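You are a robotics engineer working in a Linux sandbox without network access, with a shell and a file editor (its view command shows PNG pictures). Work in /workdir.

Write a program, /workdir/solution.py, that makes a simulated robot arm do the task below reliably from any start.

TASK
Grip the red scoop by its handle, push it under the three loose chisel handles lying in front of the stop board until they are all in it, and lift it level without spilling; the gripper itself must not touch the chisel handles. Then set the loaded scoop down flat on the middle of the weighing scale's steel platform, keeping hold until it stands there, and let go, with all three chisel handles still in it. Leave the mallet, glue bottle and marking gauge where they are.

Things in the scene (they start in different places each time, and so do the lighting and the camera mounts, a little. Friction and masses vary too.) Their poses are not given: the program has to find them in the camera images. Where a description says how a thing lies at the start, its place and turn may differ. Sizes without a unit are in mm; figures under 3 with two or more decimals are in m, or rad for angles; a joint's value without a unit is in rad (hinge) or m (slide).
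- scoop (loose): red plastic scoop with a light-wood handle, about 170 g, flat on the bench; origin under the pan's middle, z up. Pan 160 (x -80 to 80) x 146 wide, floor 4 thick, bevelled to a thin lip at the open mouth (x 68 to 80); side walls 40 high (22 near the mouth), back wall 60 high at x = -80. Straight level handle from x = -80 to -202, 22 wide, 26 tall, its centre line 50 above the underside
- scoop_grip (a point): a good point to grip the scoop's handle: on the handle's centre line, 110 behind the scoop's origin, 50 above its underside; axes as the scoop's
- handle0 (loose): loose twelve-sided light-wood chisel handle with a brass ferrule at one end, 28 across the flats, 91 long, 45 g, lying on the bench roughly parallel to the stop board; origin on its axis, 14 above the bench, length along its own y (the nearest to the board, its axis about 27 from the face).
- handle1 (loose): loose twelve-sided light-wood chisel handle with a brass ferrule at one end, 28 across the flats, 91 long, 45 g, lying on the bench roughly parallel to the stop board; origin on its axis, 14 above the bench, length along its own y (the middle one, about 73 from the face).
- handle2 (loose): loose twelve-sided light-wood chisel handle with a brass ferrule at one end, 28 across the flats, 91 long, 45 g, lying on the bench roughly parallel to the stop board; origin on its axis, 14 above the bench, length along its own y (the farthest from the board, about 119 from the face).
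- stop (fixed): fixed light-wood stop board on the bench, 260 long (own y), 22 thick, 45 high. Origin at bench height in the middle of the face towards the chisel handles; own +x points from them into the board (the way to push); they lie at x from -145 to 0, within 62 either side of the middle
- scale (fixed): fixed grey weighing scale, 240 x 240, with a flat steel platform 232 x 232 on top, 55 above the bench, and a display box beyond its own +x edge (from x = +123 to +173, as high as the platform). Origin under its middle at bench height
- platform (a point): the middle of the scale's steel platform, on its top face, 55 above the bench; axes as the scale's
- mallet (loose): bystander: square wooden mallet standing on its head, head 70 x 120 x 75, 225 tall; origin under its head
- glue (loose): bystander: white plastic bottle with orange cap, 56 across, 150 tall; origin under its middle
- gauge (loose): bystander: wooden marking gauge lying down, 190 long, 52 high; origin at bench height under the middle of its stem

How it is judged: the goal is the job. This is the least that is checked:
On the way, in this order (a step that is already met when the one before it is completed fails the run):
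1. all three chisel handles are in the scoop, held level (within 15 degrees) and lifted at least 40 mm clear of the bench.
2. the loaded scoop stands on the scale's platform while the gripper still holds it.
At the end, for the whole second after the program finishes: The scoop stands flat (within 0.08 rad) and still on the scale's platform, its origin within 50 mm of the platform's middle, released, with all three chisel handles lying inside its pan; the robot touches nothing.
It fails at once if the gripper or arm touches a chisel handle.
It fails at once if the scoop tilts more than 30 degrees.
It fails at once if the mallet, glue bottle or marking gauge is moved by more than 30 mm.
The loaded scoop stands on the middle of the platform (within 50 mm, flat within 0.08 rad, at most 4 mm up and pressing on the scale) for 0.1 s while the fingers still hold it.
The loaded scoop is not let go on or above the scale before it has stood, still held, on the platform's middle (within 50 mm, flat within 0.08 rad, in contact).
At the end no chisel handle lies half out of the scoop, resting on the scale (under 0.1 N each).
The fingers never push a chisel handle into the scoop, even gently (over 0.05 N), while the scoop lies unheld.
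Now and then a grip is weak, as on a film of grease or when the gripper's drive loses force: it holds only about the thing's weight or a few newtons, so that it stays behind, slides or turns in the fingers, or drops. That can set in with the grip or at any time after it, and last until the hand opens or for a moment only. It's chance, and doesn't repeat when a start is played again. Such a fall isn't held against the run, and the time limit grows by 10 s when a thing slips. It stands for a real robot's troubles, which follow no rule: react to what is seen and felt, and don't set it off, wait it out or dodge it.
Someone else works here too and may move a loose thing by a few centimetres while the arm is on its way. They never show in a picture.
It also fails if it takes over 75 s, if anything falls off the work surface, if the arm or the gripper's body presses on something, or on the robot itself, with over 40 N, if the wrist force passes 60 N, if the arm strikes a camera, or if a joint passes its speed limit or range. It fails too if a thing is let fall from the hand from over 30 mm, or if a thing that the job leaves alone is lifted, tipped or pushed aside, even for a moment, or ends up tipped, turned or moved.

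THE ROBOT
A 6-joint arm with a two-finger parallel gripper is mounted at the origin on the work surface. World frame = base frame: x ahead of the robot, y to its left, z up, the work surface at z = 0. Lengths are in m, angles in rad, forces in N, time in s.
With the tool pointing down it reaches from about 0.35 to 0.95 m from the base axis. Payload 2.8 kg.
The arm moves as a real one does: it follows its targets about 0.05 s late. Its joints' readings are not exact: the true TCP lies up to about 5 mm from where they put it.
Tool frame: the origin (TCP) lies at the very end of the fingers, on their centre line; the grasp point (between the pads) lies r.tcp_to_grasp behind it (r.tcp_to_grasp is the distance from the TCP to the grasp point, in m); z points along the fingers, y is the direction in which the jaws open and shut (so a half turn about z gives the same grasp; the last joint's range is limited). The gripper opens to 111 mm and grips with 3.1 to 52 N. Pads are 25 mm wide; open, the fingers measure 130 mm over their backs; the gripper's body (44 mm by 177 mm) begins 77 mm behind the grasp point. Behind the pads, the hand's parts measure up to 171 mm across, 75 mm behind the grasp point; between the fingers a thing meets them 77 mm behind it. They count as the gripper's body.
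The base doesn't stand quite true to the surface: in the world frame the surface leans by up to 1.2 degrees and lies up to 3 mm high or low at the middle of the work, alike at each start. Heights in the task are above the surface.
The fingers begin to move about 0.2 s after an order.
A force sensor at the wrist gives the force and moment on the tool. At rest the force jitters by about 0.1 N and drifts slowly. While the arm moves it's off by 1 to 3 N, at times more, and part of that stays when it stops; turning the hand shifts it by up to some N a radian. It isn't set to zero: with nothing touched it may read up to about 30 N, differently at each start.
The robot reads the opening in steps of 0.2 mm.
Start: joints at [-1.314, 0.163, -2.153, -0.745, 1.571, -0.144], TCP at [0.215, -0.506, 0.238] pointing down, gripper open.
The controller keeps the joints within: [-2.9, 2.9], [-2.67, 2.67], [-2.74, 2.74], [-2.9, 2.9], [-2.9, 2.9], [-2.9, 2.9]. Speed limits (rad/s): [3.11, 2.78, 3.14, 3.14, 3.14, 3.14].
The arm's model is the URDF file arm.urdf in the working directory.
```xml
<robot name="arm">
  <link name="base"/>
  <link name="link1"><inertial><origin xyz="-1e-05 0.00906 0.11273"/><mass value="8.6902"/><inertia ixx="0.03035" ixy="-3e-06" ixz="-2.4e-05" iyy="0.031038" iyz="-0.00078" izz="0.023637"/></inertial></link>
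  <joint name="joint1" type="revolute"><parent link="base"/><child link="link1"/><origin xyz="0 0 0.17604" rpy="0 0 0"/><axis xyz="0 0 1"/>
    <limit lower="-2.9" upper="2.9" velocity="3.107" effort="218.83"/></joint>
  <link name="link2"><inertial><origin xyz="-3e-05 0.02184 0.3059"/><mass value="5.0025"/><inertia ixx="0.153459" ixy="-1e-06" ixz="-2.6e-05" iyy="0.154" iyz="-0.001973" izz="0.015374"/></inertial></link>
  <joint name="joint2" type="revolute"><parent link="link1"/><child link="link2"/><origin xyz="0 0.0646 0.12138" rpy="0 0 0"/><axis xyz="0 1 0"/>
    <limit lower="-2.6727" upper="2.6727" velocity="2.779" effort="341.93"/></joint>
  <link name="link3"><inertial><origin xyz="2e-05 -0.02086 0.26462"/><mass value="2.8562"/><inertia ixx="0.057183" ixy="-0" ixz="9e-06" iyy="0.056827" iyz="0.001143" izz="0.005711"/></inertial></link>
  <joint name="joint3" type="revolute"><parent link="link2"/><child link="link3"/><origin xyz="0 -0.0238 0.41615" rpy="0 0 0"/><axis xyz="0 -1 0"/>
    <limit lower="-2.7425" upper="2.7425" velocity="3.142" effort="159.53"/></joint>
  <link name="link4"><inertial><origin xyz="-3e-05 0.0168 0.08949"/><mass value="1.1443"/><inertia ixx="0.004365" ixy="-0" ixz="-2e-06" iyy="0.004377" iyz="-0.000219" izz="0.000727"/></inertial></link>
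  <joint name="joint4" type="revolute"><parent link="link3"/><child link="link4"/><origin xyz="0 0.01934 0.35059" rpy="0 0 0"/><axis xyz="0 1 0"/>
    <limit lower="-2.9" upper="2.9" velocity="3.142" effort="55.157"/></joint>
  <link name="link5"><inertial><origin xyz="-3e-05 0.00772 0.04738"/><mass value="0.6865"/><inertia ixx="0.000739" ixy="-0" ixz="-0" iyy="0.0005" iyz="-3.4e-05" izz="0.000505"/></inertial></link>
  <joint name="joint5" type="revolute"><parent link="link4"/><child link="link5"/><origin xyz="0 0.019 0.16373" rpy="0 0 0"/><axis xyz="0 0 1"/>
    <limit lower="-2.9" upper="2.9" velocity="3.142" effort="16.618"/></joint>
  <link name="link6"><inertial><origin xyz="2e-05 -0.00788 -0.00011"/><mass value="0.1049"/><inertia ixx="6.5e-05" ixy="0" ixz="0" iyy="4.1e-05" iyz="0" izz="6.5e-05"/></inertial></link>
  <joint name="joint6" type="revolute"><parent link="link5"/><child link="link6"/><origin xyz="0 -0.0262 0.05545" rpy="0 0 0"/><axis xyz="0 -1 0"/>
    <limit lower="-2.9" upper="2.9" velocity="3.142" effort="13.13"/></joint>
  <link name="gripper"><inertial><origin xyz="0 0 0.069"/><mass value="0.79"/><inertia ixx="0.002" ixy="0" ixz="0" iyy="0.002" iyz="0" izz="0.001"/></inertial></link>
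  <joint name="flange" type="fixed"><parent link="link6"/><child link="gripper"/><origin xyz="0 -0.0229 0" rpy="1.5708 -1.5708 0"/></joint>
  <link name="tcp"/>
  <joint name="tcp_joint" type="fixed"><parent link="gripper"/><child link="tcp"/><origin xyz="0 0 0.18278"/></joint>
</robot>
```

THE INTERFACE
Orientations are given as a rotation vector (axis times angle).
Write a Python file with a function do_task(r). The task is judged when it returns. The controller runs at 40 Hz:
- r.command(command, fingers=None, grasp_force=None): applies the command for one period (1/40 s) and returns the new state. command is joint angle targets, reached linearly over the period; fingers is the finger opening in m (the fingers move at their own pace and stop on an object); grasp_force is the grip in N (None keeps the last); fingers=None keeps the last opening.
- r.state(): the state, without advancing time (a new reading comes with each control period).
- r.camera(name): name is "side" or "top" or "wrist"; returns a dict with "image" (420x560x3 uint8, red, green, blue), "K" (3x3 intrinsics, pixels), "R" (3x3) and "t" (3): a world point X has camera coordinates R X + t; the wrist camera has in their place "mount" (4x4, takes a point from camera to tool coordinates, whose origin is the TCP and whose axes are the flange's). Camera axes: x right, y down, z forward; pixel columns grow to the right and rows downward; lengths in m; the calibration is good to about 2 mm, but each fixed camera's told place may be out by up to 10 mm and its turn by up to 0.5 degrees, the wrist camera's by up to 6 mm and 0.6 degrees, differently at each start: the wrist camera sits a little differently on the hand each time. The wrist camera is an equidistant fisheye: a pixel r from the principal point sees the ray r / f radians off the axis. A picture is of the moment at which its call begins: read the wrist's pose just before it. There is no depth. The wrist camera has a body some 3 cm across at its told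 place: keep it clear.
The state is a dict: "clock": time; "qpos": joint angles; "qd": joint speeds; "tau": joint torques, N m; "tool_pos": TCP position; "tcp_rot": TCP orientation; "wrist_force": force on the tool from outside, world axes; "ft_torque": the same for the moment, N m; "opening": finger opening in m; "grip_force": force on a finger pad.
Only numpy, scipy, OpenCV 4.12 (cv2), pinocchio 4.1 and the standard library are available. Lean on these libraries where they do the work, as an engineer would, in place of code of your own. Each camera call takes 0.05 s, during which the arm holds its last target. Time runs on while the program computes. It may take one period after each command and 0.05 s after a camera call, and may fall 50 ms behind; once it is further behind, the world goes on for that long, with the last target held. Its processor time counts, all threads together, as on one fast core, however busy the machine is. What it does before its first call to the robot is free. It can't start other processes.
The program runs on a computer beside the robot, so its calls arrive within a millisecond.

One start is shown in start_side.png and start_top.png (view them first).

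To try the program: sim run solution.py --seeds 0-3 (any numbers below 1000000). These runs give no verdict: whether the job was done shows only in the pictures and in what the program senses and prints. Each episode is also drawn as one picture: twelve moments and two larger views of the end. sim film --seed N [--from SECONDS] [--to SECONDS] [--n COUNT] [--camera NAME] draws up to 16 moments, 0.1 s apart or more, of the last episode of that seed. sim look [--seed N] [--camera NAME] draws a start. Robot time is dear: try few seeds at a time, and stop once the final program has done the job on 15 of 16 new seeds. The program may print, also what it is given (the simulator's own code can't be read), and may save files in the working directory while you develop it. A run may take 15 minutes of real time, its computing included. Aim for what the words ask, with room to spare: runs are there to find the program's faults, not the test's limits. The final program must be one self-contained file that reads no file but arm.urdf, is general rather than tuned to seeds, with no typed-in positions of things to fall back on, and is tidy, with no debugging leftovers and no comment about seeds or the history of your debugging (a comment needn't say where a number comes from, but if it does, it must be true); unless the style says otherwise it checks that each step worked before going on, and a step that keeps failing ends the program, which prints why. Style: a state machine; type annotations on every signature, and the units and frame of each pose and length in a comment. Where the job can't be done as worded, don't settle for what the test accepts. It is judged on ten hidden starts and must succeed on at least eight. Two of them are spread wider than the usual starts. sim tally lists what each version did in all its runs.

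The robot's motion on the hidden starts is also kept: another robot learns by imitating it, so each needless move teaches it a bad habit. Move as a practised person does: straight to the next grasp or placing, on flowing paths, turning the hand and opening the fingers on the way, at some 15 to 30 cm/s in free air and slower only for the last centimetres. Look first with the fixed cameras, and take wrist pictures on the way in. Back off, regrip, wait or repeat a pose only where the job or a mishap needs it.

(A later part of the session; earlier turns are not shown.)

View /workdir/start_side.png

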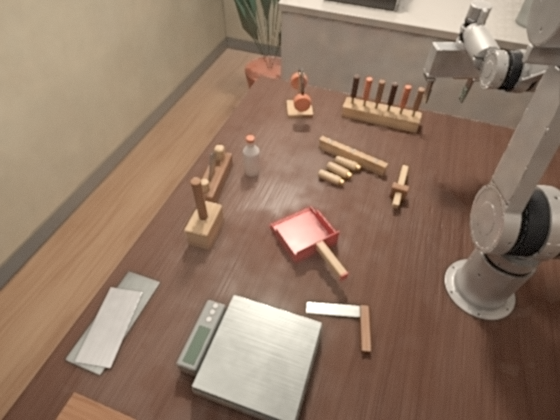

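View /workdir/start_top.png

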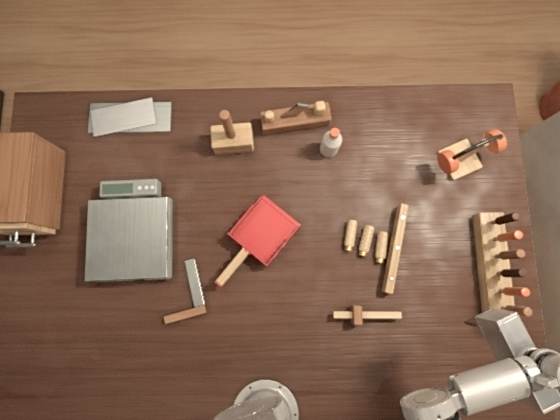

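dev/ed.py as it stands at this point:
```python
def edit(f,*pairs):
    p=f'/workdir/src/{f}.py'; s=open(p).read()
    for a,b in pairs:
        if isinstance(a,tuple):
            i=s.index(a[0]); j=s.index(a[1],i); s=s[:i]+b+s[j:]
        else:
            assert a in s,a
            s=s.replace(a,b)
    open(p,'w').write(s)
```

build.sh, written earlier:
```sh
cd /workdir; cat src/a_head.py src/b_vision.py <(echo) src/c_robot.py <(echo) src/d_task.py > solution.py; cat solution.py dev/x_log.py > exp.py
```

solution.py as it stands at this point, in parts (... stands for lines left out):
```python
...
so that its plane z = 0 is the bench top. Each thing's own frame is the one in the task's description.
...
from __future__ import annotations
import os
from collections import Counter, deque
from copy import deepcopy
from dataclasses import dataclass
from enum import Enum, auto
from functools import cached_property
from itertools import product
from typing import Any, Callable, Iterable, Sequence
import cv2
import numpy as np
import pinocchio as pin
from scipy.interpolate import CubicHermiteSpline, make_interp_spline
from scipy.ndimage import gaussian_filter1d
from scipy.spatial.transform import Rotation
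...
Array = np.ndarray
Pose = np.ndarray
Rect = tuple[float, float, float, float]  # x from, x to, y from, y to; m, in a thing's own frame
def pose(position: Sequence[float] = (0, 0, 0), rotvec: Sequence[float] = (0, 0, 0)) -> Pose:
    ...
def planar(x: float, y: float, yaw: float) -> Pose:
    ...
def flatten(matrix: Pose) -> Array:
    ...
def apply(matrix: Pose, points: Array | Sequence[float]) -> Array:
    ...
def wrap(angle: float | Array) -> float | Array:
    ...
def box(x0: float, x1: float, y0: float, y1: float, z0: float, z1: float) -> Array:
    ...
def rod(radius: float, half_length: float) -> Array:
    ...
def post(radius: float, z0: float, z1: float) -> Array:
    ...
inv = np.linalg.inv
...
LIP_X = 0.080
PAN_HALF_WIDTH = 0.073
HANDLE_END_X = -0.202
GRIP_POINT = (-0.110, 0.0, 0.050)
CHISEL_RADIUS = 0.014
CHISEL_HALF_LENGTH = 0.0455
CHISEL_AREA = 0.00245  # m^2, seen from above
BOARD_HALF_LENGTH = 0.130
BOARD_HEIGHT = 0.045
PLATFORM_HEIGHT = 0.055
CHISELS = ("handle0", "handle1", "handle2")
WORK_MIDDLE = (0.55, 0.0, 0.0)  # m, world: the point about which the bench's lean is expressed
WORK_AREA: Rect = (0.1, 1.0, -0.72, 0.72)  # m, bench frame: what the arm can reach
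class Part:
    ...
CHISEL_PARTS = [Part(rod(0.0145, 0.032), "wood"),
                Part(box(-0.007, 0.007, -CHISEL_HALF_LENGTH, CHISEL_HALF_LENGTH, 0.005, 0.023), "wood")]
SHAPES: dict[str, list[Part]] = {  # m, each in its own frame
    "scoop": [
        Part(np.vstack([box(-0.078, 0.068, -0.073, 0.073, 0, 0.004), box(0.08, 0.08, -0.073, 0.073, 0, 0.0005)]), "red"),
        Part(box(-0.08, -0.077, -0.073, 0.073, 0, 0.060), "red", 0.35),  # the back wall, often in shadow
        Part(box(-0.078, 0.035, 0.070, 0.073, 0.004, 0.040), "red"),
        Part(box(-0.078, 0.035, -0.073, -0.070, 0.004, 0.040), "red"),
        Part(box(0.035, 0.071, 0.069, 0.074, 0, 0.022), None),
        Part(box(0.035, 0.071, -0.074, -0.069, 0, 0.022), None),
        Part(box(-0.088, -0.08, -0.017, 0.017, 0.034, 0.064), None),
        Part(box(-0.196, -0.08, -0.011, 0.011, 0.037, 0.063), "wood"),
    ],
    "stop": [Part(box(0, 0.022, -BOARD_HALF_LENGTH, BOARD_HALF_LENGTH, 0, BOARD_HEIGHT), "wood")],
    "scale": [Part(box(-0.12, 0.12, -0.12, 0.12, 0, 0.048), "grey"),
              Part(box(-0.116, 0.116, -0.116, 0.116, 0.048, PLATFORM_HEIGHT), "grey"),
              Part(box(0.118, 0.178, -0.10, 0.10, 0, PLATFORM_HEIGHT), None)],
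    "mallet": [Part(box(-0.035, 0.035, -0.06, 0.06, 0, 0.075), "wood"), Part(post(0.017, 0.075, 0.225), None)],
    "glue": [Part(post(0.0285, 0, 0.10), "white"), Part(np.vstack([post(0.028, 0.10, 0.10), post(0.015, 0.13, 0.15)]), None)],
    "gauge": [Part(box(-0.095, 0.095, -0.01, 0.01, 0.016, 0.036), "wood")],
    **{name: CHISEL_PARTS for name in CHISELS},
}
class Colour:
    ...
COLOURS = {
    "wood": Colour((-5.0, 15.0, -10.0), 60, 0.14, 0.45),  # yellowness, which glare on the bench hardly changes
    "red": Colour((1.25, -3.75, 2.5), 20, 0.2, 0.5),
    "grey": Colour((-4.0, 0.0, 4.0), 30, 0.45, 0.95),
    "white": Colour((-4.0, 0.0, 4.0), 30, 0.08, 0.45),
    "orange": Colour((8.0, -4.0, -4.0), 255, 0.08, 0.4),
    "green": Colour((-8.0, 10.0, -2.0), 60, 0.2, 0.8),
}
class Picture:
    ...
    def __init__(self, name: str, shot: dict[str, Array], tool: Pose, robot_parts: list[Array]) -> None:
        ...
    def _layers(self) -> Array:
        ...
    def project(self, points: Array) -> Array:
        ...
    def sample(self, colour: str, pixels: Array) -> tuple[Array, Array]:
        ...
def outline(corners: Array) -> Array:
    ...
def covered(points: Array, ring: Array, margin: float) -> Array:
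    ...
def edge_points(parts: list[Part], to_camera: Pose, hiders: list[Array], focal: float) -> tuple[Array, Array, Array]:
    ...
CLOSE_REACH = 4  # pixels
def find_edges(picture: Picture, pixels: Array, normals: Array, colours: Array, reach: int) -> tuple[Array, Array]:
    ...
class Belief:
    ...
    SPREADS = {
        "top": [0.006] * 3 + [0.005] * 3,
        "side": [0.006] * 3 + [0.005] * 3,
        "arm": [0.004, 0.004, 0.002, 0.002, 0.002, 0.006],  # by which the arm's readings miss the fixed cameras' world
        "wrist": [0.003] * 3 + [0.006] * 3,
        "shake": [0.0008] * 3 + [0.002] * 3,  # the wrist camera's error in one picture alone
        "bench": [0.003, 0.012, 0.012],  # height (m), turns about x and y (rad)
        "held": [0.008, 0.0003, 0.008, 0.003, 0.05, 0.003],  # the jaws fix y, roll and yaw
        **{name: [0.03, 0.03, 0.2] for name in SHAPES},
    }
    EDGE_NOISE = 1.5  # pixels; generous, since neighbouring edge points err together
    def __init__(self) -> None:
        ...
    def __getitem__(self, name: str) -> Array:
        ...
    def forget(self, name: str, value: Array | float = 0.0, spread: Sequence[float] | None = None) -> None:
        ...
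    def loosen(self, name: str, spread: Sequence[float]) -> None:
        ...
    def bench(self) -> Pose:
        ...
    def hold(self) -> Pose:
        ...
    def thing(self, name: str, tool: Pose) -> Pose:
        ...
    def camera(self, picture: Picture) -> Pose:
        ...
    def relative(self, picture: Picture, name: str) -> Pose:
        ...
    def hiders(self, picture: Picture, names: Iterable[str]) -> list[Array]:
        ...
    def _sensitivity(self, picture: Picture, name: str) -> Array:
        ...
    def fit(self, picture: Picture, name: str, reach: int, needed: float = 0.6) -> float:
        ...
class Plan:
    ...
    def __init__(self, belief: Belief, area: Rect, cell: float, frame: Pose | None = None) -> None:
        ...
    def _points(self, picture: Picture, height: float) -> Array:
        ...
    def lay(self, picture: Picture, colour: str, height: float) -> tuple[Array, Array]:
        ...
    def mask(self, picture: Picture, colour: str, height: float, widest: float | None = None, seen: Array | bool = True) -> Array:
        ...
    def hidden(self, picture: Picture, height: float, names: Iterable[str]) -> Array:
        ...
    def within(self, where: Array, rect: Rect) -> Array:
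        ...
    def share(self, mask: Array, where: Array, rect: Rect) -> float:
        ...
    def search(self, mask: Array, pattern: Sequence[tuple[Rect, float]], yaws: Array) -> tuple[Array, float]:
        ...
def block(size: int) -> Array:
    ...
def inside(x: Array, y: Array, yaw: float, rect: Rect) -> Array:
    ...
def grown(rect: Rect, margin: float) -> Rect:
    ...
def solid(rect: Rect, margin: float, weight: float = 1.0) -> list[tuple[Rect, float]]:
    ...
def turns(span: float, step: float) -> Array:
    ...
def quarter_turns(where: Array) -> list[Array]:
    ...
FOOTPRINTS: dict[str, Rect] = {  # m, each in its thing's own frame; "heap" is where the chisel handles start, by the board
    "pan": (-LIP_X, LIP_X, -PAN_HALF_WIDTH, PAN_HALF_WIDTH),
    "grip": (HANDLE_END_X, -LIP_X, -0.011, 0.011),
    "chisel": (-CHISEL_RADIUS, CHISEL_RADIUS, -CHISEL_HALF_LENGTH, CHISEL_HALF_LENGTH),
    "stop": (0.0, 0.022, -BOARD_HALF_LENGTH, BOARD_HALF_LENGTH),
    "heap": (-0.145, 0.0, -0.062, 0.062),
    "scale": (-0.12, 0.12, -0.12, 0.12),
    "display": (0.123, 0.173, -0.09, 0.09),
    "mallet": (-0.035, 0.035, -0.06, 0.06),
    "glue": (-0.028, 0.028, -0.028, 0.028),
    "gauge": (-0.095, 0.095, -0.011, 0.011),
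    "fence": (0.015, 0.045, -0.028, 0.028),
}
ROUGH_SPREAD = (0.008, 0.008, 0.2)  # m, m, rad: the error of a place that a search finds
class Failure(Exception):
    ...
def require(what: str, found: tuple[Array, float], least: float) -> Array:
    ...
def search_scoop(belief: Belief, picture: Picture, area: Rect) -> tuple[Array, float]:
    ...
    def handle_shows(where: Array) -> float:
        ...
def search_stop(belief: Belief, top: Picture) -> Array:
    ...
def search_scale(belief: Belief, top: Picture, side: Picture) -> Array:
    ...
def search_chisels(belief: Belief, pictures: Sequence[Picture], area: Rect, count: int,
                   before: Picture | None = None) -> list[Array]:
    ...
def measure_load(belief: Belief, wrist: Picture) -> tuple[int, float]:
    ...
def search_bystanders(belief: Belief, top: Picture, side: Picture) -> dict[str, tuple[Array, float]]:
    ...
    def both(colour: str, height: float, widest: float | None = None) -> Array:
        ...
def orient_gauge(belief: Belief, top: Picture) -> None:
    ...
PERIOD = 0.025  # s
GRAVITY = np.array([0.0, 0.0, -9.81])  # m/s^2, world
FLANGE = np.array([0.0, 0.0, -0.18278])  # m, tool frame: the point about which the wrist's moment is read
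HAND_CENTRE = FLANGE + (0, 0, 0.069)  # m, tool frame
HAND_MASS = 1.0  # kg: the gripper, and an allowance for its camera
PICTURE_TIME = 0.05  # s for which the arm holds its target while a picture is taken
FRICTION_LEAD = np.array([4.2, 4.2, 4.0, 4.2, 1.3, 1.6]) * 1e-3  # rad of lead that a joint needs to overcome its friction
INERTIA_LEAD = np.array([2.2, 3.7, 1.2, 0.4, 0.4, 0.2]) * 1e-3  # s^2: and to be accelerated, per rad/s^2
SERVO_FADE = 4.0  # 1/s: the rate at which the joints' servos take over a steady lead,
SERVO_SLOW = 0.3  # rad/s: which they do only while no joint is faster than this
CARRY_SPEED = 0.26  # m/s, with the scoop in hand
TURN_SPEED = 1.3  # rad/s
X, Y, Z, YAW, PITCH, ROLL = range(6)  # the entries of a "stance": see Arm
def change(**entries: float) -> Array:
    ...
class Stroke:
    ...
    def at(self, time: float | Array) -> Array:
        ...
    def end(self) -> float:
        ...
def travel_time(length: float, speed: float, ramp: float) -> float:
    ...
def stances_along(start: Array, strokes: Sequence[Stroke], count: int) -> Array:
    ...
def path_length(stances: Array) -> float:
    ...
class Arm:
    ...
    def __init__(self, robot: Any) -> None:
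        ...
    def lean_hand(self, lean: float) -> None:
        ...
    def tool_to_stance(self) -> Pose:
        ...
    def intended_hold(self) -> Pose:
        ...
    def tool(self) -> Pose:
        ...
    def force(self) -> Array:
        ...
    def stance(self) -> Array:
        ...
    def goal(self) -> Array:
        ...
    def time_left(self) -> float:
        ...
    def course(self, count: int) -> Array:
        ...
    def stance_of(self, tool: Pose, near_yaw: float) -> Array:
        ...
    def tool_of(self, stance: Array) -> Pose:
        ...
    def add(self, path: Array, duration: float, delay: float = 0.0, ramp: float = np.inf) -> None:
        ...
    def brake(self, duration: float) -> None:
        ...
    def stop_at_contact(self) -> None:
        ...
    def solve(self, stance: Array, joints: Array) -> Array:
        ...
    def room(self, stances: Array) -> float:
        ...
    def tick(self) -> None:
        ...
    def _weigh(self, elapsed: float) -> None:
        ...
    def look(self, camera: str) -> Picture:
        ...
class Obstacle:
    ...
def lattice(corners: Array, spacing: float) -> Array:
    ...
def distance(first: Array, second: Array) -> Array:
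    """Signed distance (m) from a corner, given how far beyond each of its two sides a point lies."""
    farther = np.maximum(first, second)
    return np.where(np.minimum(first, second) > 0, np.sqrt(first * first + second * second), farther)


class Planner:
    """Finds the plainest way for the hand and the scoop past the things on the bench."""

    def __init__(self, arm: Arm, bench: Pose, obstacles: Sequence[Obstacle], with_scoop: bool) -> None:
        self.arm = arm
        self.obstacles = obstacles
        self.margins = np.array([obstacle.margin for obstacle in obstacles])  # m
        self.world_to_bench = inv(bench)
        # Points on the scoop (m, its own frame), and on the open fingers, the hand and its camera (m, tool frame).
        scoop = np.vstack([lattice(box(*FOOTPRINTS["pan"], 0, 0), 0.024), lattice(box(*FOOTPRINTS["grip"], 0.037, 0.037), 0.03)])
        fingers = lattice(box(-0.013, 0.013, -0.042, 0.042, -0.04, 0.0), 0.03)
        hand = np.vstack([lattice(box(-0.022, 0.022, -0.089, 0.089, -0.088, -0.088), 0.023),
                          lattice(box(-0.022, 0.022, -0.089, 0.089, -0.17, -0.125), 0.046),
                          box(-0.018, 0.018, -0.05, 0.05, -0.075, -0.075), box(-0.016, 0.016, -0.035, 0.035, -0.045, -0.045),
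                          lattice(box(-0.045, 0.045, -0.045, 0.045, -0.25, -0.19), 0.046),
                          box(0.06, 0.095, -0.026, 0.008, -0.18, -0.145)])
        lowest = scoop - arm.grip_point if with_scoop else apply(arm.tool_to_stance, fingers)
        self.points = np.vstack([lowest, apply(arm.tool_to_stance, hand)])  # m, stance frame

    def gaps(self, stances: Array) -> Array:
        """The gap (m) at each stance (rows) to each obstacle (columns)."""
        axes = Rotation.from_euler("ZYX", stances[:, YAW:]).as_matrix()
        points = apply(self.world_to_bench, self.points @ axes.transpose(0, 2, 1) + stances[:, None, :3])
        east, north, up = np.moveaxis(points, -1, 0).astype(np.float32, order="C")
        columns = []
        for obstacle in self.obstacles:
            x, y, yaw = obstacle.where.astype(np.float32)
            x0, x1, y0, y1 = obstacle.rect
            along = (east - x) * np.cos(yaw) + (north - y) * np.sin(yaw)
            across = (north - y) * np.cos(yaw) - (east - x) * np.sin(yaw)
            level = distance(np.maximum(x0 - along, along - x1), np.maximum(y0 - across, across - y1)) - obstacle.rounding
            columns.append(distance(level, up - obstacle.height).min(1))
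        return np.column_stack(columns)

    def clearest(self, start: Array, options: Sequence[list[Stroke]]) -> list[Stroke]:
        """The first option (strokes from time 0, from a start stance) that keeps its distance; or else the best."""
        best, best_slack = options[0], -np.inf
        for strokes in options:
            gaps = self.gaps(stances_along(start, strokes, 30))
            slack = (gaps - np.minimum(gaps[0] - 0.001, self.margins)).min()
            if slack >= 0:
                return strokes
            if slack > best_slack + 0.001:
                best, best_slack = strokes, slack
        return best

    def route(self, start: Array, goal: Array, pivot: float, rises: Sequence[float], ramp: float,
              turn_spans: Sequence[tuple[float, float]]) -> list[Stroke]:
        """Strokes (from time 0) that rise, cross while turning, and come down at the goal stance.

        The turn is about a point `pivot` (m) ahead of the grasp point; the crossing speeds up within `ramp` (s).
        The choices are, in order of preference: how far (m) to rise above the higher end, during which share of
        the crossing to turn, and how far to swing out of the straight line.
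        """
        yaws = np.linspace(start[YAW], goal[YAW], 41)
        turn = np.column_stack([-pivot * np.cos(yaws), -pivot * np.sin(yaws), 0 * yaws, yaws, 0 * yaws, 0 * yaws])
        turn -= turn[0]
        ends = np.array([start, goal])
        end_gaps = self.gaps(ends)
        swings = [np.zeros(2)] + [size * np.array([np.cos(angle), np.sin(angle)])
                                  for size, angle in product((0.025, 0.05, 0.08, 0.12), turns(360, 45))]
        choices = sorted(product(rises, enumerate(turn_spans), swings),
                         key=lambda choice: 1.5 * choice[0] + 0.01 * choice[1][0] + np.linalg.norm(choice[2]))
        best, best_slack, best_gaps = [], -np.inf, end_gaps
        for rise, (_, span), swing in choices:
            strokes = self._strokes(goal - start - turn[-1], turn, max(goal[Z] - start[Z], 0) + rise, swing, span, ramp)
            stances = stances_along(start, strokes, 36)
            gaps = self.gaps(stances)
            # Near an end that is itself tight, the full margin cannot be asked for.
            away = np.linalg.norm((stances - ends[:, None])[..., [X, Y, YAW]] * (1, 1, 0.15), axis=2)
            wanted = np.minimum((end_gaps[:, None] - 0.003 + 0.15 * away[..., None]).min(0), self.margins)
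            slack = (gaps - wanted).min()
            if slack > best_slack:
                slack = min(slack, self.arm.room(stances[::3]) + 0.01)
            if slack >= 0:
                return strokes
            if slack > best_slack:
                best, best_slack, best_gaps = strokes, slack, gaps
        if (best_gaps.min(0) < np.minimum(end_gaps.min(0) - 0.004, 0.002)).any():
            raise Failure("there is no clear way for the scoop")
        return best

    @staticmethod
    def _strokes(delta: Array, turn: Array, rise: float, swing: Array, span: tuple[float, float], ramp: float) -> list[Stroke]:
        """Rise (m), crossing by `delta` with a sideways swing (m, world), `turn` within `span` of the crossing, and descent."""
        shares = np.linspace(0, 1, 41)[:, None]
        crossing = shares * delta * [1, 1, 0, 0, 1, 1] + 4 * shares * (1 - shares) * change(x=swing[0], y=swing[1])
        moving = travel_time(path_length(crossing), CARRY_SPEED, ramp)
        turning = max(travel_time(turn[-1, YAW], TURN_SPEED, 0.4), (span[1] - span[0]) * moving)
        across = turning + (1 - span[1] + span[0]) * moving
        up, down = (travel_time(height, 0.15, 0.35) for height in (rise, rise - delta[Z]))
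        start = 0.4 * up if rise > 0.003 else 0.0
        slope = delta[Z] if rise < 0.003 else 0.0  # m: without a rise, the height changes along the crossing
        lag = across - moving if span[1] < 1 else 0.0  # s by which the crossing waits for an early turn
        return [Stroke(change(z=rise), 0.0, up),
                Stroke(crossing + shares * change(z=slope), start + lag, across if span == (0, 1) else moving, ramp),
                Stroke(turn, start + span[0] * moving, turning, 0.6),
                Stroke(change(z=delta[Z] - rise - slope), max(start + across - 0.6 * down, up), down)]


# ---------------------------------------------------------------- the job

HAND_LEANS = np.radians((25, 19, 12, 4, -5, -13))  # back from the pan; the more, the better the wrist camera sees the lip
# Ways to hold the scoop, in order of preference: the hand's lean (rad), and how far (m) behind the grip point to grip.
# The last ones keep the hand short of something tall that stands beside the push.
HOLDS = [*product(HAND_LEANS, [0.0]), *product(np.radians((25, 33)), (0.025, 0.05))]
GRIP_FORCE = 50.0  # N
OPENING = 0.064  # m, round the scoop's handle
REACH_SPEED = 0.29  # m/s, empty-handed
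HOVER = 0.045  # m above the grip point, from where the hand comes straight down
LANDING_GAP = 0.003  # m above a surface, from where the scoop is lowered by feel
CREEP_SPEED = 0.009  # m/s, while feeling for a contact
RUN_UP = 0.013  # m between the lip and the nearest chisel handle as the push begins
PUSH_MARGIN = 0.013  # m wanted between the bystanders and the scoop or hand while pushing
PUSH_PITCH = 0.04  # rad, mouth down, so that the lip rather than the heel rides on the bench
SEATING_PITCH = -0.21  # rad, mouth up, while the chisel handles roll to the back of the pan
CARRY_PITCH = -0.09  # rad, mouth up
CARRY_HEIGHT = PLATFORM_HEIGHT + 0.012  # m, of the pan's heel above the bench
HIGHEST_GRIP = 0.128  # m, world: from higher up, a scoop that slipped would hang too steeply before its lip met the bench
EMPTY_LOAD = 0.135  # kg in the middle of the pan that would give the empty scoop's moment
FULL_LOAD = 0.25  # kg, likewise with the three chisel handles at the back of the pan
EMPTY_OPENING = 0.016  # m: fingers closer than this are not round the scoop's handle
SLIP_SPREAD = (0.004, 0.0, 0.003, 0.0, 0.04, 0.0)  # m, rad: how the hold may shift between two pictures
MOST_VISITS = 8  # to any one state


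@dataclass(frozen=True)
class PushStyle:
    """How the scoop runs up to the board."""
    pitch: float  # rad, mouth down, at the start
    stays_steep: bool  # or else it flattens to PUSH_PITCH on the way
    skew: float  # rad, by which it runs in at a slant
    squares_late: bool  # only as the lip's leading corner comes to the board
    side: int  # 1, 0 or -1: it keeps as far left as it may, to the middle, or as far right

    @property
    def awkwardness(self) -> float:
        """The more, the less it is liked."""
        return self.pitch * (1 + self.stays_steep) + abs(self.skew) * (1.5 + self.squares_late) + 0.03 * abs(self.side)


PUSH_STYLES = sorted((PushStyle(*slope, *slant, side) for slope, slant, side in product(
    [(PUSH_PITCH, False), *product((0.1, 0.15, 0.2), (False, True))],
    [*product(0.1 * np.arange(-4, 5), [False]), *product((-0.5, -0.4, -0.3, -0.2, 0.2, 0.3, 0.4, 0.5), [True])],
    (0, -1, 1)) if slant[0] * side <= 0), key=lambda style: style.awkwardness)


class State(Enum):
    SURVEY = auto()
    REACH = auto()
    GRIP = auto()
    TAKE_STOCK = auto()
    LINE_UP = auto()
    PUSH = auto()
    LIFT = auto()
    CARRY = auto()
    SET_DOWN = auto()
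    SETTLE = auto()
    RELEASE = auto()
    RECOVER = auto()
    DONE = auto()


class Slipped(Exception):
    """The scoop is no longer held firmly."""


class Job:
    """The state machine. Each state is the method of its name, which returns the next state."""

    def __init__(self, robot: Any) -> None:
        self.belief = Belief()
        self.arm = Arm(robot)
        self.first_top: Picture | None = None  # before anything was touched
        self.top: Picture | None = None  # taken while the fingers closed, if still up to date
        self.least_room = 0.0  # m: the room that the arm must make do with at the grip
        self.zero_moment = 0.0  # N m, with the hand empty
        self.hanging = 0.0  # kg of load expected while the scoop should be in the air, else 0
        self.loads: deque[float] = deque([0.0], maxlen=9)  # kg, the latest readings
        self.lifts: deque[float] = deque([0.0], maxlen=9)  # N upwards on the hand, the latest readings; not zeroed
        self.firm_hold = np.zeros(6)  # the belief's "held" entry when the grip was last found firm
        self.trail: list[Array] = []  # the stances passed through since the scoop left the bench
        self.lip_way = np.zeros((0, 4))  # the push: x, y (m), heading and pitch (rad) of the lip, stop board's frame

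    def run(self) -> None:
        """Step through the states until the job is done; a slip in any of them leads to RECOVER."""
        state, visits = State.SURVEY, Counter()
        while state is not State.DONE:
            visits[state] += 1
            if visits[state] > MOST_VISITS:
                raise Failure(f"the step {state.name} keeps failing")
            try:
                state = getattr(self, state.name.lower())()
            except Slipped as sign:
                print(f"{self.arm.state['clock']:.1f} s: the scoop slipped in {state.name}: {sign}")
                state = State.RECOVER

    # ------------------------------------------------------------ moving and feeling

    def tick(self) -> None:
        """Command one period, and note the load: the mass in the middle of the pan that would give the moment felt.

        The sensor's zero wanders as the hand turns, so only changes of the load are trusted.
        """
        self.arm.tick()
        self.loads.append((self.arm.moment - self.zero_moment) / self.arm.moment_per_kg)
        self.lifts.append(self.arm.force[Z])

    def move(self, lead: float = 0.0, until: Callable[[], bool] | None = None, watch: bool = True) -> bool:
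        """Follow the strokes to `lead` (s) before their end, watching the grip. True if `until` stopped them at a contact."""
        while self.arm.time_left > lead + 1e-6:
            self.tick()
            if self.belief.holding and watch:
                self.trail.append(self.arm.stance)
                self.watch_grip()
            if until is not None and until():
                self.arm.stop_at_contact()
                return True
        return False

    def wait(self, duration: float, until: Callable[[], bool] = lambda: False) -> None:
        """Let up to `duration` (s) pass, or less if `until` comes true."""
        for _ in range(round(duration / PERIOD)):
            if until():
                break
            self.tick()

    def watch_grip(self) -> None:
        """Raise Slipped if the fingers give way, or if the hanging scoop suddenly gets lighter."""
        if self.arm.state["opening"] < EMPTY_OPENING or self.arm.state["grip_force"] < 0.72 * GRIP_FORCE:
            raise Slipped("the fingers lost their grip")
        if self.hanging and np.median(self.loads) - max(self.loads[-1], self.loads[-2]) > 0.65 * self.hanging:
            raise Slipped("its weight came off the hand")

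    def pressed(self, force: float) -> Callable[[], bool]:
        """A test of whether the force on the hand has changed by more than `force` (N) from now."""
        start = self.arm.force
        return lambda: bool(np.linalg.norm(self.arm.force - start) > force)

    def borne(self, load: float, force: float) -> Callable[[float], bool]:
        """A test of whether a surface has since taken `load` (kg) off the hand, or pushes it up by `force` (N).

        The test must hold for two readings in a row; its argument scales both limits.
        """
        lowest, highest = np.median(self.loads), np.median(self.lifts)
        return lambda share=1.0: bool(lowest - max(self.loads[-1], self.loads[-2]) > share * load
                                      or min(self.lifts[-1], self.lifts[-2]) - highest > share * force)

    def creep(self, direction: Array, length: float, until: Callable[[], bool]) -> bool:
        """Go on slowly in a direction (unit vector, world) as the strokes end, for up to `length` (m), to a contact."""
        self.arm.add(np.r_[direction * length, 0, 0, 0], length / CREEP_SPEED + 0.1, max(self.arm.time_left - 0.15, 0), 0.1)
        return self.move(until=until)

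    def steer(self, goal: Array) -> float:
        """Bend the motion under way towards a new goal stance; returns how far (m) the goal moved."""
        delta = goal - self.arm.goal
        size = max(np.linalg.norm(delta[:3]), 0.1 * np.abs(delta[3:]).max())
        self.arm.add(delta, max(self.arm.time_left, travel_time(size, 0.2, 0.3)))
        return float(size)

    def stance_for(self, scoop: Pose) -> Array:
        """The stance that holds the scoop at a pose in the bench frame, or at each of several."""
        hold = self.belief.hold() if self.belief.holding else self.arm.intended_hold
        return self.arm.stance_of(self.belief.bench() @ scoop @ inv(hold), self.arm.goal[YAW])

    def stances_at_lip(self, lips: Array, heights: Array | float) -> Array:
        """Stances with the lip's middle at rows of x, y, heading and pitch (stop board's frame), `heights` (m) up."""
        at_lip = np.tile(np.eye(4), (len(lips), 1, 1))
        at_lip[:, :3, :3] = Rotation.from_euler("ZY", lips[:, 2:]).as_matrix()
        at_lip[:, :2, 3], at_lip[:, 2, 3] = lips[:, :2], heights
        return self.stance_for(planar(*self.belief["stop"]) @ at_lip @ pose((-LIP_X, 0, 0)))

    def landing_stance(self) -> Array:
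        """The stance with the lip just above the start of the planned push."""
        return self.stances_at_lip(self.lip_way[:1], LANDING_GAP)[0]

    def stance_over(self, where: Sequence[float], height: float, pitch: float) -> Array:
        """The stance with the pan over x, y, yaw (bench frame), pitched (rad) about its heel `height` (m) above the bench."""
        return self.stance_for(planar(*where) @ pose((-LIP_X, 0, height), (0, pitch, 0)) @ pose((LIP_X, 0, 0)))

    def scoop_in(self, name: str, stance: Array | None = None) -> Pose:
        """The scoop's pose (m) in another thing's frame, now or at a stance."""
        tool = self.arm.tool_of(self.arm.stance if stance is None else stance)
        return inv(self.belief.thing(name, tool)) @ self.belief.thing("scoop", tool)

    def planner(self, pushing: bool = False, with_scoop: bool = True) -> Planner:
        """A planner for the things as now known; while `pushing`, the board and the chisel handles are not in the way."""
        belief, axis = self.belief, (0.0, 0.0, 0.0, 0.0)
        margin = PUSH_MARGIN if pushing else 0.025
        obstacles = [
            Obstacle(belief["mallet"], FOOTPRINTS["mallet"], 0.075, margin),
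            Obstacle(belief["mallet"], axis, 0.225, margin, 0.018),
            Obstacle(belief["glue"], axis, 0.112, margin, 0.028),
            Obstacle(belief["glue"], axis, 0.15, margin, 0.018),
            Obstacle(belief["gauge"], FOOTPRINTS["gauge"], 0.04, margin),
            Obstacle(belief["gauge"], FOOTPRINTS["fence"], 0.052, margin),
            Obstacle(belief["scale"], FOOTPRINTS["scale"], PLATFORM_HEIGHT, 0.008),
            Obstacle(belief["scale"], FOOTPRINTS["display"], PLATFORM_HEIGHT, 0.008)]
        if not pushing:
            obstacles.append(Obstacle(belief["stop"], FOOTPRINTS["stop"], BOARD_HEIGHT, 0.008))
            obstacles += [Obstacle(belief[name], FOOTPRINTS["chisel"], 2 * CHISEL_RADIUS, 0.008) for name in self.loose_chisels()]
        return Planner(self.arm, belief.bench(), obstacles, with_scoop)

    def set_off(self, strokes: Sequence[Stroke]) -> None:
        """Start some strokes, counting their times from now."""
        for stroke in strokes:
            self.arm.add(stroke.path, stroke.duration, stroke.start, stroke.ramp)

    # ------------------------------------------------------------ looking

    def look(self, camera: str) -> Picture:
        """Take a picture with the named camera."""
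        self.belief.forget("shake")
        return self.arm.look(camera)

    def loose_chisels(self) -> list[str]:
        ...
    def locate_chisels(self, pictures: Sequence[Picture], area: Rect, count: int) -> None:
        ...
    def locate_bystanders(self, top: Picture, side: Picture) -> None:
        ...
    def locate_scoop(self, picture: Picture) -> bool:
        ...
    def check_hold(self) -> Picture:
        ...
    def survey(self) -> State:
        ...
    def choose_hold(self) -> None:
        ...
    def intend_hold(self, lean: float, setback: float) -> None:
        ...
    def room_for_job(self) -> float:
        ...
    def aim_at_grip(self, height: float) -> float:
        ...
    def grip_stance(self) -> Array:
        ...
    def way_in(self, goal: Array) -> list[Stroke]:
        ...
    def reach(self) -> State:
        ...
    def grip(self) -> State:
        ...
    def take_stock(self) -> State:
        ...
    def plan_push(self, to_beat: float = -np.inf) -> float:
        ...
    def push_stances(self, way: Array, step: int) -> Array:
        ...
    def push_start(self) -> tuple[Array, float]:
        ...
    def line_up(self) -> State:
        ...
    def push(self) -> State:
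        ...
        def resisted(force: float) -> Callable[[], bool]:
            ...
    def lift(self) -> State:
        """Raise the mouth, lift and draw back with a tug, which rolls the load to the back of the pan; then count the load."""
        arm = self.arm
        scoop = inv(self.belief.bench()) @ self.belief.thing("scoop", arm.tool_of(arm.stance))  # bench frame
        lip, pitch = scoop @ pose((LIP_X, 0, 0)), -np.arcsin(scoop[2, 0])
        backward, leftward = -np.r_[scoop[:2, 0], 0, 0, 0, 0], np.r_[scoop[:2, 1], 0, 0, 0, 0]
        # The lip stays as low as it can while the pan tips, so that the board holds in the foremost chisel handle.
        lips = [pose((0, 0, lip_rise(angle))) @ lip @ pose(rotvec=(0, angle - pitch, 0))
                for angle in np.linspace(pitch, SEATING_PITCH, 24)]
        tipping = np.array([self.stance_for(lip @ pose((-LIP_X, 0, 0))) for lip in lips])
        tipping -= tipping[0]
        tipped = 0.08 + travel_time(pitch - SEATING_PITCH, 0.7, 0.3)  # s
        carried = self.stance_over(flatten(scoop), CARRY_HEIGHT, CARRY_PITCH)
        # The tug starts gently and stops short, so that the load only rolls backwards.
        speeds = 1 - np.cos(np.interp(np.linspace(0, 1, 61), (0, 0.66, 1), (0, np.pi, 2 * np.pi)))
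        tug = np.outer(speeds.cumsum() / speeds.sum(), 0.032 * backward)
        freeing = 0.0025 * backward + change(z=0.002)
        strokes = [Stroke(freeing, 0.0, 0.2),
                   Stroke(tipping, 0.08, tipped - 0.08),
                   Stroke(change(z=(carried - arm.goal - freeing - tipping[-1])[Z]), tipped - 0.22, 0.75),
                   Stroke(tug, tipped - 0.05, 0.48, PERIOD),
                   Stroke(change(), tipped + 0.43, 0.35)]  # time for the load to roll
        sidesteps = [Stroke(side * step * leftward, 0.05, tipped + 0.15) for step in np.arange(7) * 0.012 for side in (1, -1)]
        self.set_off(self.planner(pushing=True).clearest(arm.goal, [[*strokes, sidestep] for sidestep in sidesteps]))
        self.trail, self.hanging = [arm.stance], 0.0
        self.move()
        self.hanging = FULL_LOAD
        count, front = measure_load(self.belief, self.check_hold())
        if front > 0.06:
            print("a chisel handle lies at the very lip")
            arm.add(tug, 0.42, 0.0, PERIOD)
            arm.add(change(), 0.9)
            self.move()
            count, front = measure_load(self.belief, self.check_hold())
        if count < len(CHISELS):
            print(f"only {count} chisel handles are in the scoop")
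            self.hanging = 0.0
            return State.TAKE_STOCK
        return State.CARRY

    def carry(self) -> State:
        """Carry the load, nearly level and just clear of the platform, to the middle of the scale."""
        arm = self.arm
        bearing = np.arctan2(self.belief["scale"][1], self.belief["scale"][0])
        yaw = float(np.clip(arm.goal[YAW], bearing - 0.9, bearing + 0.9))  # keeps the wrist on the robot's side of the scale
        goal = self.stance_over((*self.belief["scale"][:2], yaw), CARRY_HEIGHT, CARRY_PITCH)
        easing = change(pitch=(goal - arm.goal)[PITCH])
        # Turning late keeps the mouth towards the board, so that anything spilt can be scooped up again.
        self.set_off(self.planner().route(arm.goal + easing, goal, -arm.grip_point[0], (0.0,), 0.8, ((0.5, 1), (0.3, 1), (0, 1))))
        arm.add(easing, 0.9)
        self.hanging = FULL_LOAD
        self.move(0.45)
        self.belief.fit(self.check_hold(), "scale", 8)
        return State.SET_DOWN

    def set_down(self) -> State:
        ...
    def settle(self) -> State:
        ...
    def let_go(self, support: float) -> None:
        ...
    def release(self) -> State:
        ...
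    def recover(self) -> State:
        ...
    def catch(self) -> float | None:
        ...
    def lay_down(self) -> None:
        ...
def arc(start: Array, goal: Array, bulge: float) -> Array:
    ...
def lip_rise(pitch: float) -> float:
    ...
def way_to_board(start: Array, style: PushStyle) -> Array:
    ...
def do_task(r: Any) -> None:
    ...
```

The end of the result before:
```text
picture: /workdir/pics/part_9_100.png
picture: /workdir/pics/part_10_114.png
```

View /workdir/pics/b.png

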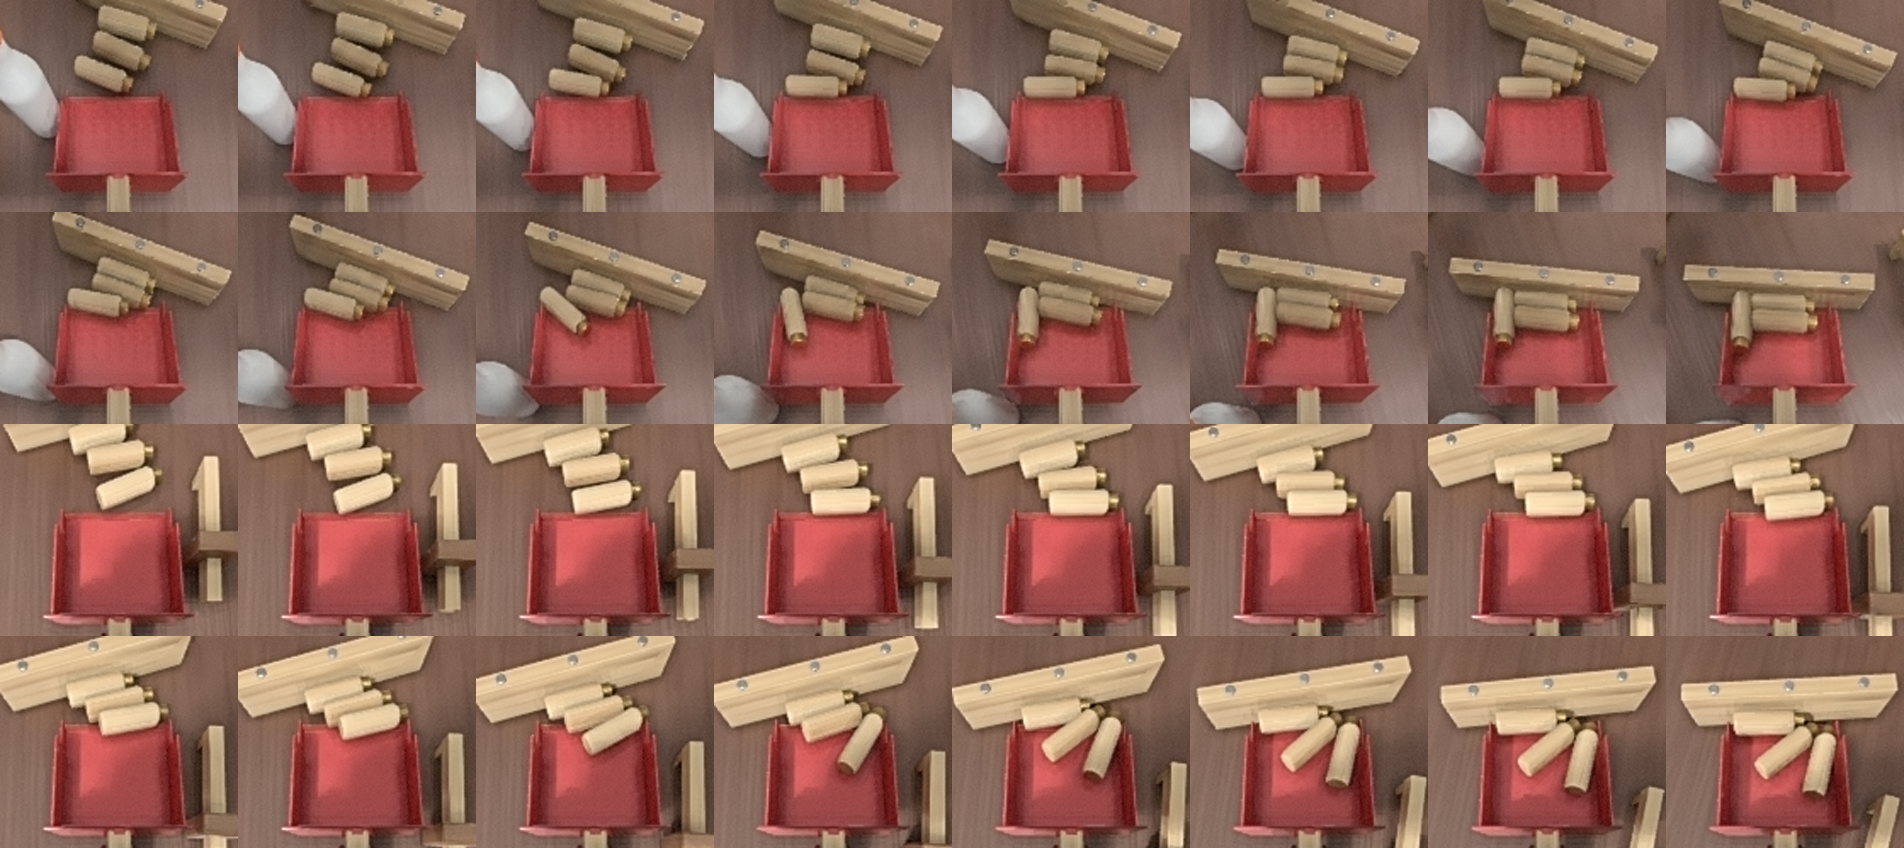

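```bash
cd /workdir && python - <<'E'
import sys
sys.path.insert(0,'dev')
from ed import edit
edit('d_task',
(('        sidesteps = [','        self.trail, self.hanging = [arm.stance]'),'''        self.set_off_sidestepping(strokes, leftward, tipped + 0.15)
'''),
('''            arm.add(tug, 0.42, 0.0, PERIOD)
            arm.add(change(), 0.9)
''','''            self.set_off_sidestepping([Stroke(tug, 0.0, 0.42, PERIOD), Stroke(change(), 0.0, 0.9)], leftward, 0.4)
'''),
('''    # ------------------------------------------------------------ looking
''','''    def set_off_sidestepping(self, strokes: Sequence[Stroke], leftward: Array, duration: float) -> None:
        """Start some strokes, with whatever step to the left or right, taking `duration` (s), keeps them clear of things."""
        sidesteps = [Stroke(side * step * leftward, 0.05, duration) for step in np.arange(7) * 0.012 for side in (1, -1)]
        self.set_off(self.planner(pushing=True).clearest(self.arm.goal, [[*strokes, sidestep] for sidestep in sidesteps]))

    # ------------------------------------------------------------ looking
'''),
('''        self.set_off(self.planner().route(arm.goal + easing, goal, -arm.grip_point[0], (0.0,), 0.8, ((0.5, 1), (0.3, 1), (0, 1))))
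''','''        turn_spans = ((0.5, 1), (0.3, 1), (0, 1))
        self.set_off(self.planner().route(arm.goal + easing, goal, -arm.grip_point[0], (0.0,), 0.8, turn_spans))
'''))
E
bash dev/build.sh; awk 'length>130' solution.py; python -m pyflakes solution.py 2>/dev/null; diff dev/solution_v1.py solution.py | grep '^>' | cut -c3- | sed -n 1,260p
```

```text
from scipy.interpolate import CubicHermiteSpline, make_interp_spline
def wrap(angle: float | Array) -> float | Array:
        self.grip_point = np.array(GRIP_POINT)  # m, scoop frame
        return self.intended_hold @ pose(self.grip_point + shift, turn) @ pose(-self.grip_point)
    "fence": (0.015, 0.045, -0.028, 0.028),
    # What the back wall hides is taken to be like the first strip that shows beyond it.
    hidden_to = -0.073 + (-0.077 - eye[0]) * (0.060 - height) / (eye[2] - 0.060)
    first = min(np.searchsorted(plan.x[0], hidden_to), wood.shape[1] - 1)
    wood[:, :first] = wood[:, [first]]
    return int(shown + 0.6), float(plan.x[0][wood.sum(0) * plan.cell > 0.02].max(initial=-LIP_X))
def orient_gauge(belief: Belief, top: Picture) -> None:
    """Turn the believed gauge end for end if its fence, which is less yellow than the stem, lies on the other half."""
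    plan = Plan(belief, FOOTPRINTS["gauge"], 0.002, belief.thing("gauge", top.tool))
    yellow = np.divide(*plan.lay(top, "wood", 0.045))
    here, opposite = (plan.share(yellow, np.array([0, 0, yaw]), (0.023, 0.039, -0.008, 0.008)) for yaw in (0, np.pi))
    if opposite < here:
        belief.mean[belief.slots["gauge"]] += (0, 0, np.pi)


        self.grip_point = np.array(GRIP_POINT)  # m, scoop frame
        return inv(self.tool_to_stance) @ pose(-self.grip_point)
    def course(self, count: int) -> Array:
        """The stances at `count` evenly spaced moments from now until the last stroke ends."""
        times = self.time + np.linspace(0, self.time_left, count)
        return self.base + sum((stroke.at(times) for stroke in self.strokes), np.zeros((count, 6)))

        """The stance of a tool pose (world), or of each of several, with its yaw within half a turn of `near_yaw` (rad)."""
        yaw = near_yaw + wrap(np.arctan2(frame[..., 1, 0], frame[..., 0, 0]) - near_yaw)
        pitch, roll = -np.arcsin(frame[..., 2, 0]), np.arctan2(frame[..., 2, 1], frame[..., 2, 2])
        return np.concatenate([frame[..., :3, 3], np.stack([yaw, pitch, roll], axis=-1)], axis=-1)
            limit = 0.3 * (self.model.upperPositionLimit - np.abs(joints) - 0.06).min()
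        if not (np.abs(joints) < self.model.upperPositionLimit - 0.013).all():
                          box(-0.018, 0.018, -0.05, 0.05, -0.075, -0.075), box(-0.016, 0.016, -0.035, 0.035, -0.045, -0.045),
        lowest = scoop - arm.grip_point if with_scoop else apply(arm.tool_to_stance, fingers)
                slack = min(slack, self.arm.room(stances[::3]) + 0.01)
# Ways to hold the scoop, in order of preference: the hand's lean (rad), and how far (m) behind the grip point to grip.
# The last ones keep the hand short of something tall that stands beside the push.
HOLDS = [*product(HAND_LEANS, [0.0]), *product(np.radians((25, 33)), (0.025, 0.05))]
@dataclass(frozen=True)
class PushStyle:
    """How the scoop runs up to the board."""
    pitch: float  # rad, mouth down, at the start
    stays_steep: bool  # or else it flattens to PUSH_PITCH on the way
    skew: float  # rad, by which it runs in at a slant
    squares_late: bool  # only as the lip's leading corner comes to the board
    side: int  # 1, 0 or -1: it keeps as far left as it may, to the middle, or as far right

    @property
    def awkwardness(self) -> float:
        """The more, the less it is liked."""
        return self.pitch * (1 + self.stays_steep) + abs(self.skew) * (1.5 + self.squares_late) + 0.03 * abs(self.side)


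PUSH_STYLES = sorted((PushStyle(*slope, *slant, side) for slope, slant, side in product(
    [(PUSH_PITCH, False), *product((0.1, 0.15, 0.2), (False, True))],
    [*product(0.1 * np.arange(-4, 5), [False]), *product((-0.5, -0.4, -0.3, -0.2, 0.2, 0.3, 0.4, 0.5), [True])],
    (0, -1, 1)) if slant[0] * side <= 0), key=lambda style: style.awkwardness)


        self.least_room = 0.0  # m: the room that the arm must make do with at the grip
        """The stance that holds the scoop at a pose in the bench frame, or at each of several."""
    def stances_at_lip(self, lips: Array, heights: Array | float) -> Array:
        """Stances with the lip's middle at rows of x, y, heading and pitch (stop board's frame), `heights` (m) up."""
        at_lip = np.tile(np.eye(4), (len(lips), 1, 1))
        at_lip[:, :3, :3] = Rotation.from_euler("ZY", lips[:, 2:]).as_matrix()
        at_lip[:, :2, 3], at_lip[:, 2, 3] = lips[:, :2], heights
        return self.stance_for(planar(*self.belief["stop"]) @ at_lip @ pose((-LIP_X, 0, 0)))

    def landing_stance(self) -> Array:
        """The stance with the lip just above the start of the planned push."""
        return self.stances_at_lip(self.lip_way[:1], LANDING_GAP)[0]
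    def set_off_sidestepping(self, strokes: Sequence[Stroke], leftward: Array, duration: float) -> None:
        """Start some strokes, with whatever step to the left or right, taking `duration` (s), keeps them clear of things."""
        sidesteps = [Stroke(side * step * leftward, 0.05, duration) for step in np.arange(7) * 0.012 for side in (1, -1)]
        self.set_off(self.planner(pushing=True).clearest(self.arm.goal, [[*strokes, sidestep] for sidestep in sidesteps]))

        """Find up to `count` chisel handles on the bench within `area` (stop board's frame), on this side of the board."""
        places = [where for where in search_chisels(self.belief, pictures, area, count, self.first_top)
                  if (inv(planar(*self.belief["stop"])) @ planar(*where))[0, 3] < 0]
            if name == "gauge":
                orient_gauge(belief, top)
        self.choose_hold()
    def choose_hold(self) -> None:
        """Choose the first way of holding the scoop that the arm's room and the things beside the push allow."""
        best, best_slack = HOLDS[0], -np.inf
        for hold in HOLDS:
            self.intend_hold(*hold)
            gap, room = self.plan_push(best_slack), min(self.room_for_job(), 0.0)
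            if min(gap, room / 2) > best_slack + 0.001:
                best, best_slack, self.least_room = hold, min(gap, room / 2), room
            if best_slack > -0.002:
        self.intend_hold(*best)
    def intend_hold(self, lean: float, setback: float) -> None:
        """Have the hand lean back from the pan by `lean` (rad), and grip `setback` (m) behind the grip point."""
        self.arm.grip_point = self.belief.grip_point = np.subtract(GRIP_POINT, (setback, 0, 0))
        """The least room (m) that the arm has as it grips, and on through the planned push."""
        grip, push = self.grip_stance(), self.push_stances(self.lip_way, 13)
        return self.arm.room([grip + change(z=HOVER), *np.linspace(grip, push[0], 5), *push, push[-1] + change(z=CARRY_HEIGHT)])
        arm = self.arm
        for lean in HAND_LEANS[HAND_LEANS < arm.lean]:
            grip = self.grip_stance()
            course = arm.course(7) + np.outer(np.linspace(0, 1, 7), grip + change(z=height) - arm.goal)
            if arm.room(np.vstack([course[1:], grip])) > self.least_room - 0.004:
            self.intend_hold(lean, GRIP_POINT[0] - arm.grip_point[0])
    def way_in(self, goal: Array) -> list[Stroke]:
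        """Strokes (from time 0) that swing the empty hand to a stance; wider and lower if the elbow lacks room."""
        start = self.arm.goal
        delta, planner = goal - start, self.planner(with_scoop=False)
        vertical = travel_time(delta[Z], 0.14, 0.6)
        for bulge, earlier in ((0.0, 0.0), (0.025, 0.25), (0.05, 0.5)):  # m, s
            across = arc(start, goal, bulge)
            duration = max(travel_time(path_length(across), REACH_SPEED, 0.6), travel_time(delta[YAW], TURN_SPEED, 0.4))
            if delta[Z] > 0.005:
                return [Stroke(across, vertical, duration, 0.6), Stroke(change(z=delta[Z]), 0.0, vertical)]
            # Come down on the way, but later if something tall stands near it.
            times = [max(duration + lag - earlier - vertical, 0.0) for lag in (0.15, 0.45, 0.75, 1.1)]
            options = [[Stroke(across, 0.0, duration, 0.6), Stroke(change(z=delta[Z]), at, vertical, 0.6)] for at in times]
            strokes = planner.clearest(start, options)
            if self.arm.room(stances_along(start, strokes, 20)) > self.least_room - 0.003:
                break
        return strokes

        strokes = self.way_in(self.grip_stance() + above)
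        self.set_off(strokes)
        if strokes[0].duration > 1.8:
            self.move(arm.time_left - 0.5 * strokes[0].duration)
    def plan_push(self, to_beat: float = -np.inf) -> float:
        A steeper scoop lifts its handle and the hand over what stands behind; one that runs in at a slant, or
        a little to one side, takes them past it. Ways that cannot beat the result `to_beat` (m) are passed over.
        plain = (planner.gaps(self.push_stances(way_to_board(start, PUSH_STYLES[0]), 2)) - planner.margins).min(0)
        crowded_sides = {np.sign((inv(planar(*self.belief["stop"])) @ planar(*obstacle.where))[1, 3] - start[1])
                         for obstacle, slack in zip(planner.obstacles, plain) if slack < 0}
        best_slack = to_beat
        for style in (style for style in PUSH_STYLES if np.sign(style.skew) in {0, *crowded_sides}):
            way = way_to_board(start + (0, style.side * leeway, 0), style)
            stances = self.push_stances(way, 2)
            if (planner.gaps(stances[[0, -3, -1]]) - planner.margins).min() < best_slack:
            slack = float((planner.gaps(stances) - planner.margins).min())
            if slack > best_slack + 0.002 or slack >= 0:
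        """The stances at every `step`th row of the lip's way and at its end, and in the tipping back that follows it."""
        x, y, heading, _ = way[-1]
        sidestep = -0.08 * (way[0, 2] - heading)  # m, away from whatever a slant avoids
        tipping = np.array([(x, y + 0.1 * sidestep, heading, 0.0), (x, y + sidestep, heading, SEATING_PITCH)])
        lips = np.vstack([way[:-1:step], way[-1], tipping])
        return self.stances_at_lip(lips, np.r_[np.zeros(len(lips) - 2), lip_rise(0.0), lip_rise(SEATING_PITCH)])
        start = self.landing_stance()
        self.steer(self.landing_stance())
        stances = self.stances_at_lip(self.lip_way, np.linspace(0, -0.0015, len(self.lip_way)))
        lengths = np.r_[0, np.linalg.norm(np.diff(stances[:, :3], axis=0), axis=1).cumsum()]  # m along the hand's path
        evenly = make_interp_spline(lengths + 1e-9 * np.arange(len(lengths)), stances, 1)(np.linspace(0, lengths[-1], 60))
        arm.add(evenly - evenly[0], travel_time(lengths[-1], 0.1, 0.45), 0.0, 0.45)
        self.set_off_sidestepping(strokes, leftward, tipped + 0.15)
            self.set_off_sidestepping([Stroke(tug, 0.0, 0.42, PERIOD), Stroke(change(), 0.0, 0.9)], leftward, 0.4)
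        turn_spans = ((0.5, 1), (0.3, 1), (0, 1))
        self.set_off(self.planner().route(arm.goal + easing, goal, -arm.grip_point[0], (0.0,), 0.8, turn_spans))
            lever = (LIP_X if pitch > 0 else -LIP_X) - arm.grip_point[0]  # m from the fingers to whichever end is down
        if arm.room([arm.goal + righting]) < -0.01:
def arc(start: Array, goal: Array, bulge: float) -> Array:
    """Changes of stance, all but the height, that swing round the robot's base and `bulge` (m) wider half way."""
    shares = np.linspace(0, 1, 41)
    spiral = first * (last / first) ** shares
    spiral *= 1 + 4 * bulge * shares * (1 - shares) / np.abs(spiral)
    path[:, X], path[:, Y] = (spiral - first).real, (spiral - first).imag
def way_to_board(start: Array, style: PushStyle) -> Array:
    """The lip's way from behind the chisel handles to just short of the board, which it meets squarely.
    `start` is where it would begin without a slant. Rows of x, y (m), heading and pitch (rad) in the board's frame.
    slant, side = abs(style.skew), np.sign(style.skew)
    inner = PAN_HALF_WIDTH - 0.003  # m from the pan's middle line to the inside of a wall
    # At a slant the lip's leading half meets the hindmost chisel handle first; the trailing wall passes its end later.
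    passing_x = start[0] + RUN_UP + CHISEL_RADIUS + inner * np.sin(slant)
    run_in = RUN_UP + CHISEL_RADIUS * np.cos(slant) + (inner + CHISEL_HALF_LENGTH) * np.sin(slant)
    x = np.linspace(min(passing_x - run_in * np.cos(slant), -0.006), -0.004, 40)
    straight_x = max(x[0] + 0.001, -0.11)  # a way from afar curves until here
    settled_x = max(x[0] + 0.001, -0.04)  # by here it has its last pitch
    touching = (x[-1] - x) / inner  # rad: the skew at which the lip's leading corner would be at the board
    skew = slant * np.tanh(touching / slant) if style.squares_late else np.minimum(slant * unsettled, touching)
    drift = inner * (1 - np.cos(skew)) + 0.05 * skew  # a skewed lip rolls the chisel handles towards the trailing wall
    diagonal = inner * (1 - np.cos(slant)) + np.tan(slant) * (x - passing_x)
    aside = side * gaussian_filter1d(np.minimum(drift, diagonal), 1.0, mode="nearest")
    last_pitch = style.pitch if style.stays_steep else PUSH_PITCH
    return np.column_stack([x, curve(along) + aside, np.arctan(curve(along, 1)) + side * skew,
                            last_pitch + (style.pitch - last_pitch) * unsettled])
```

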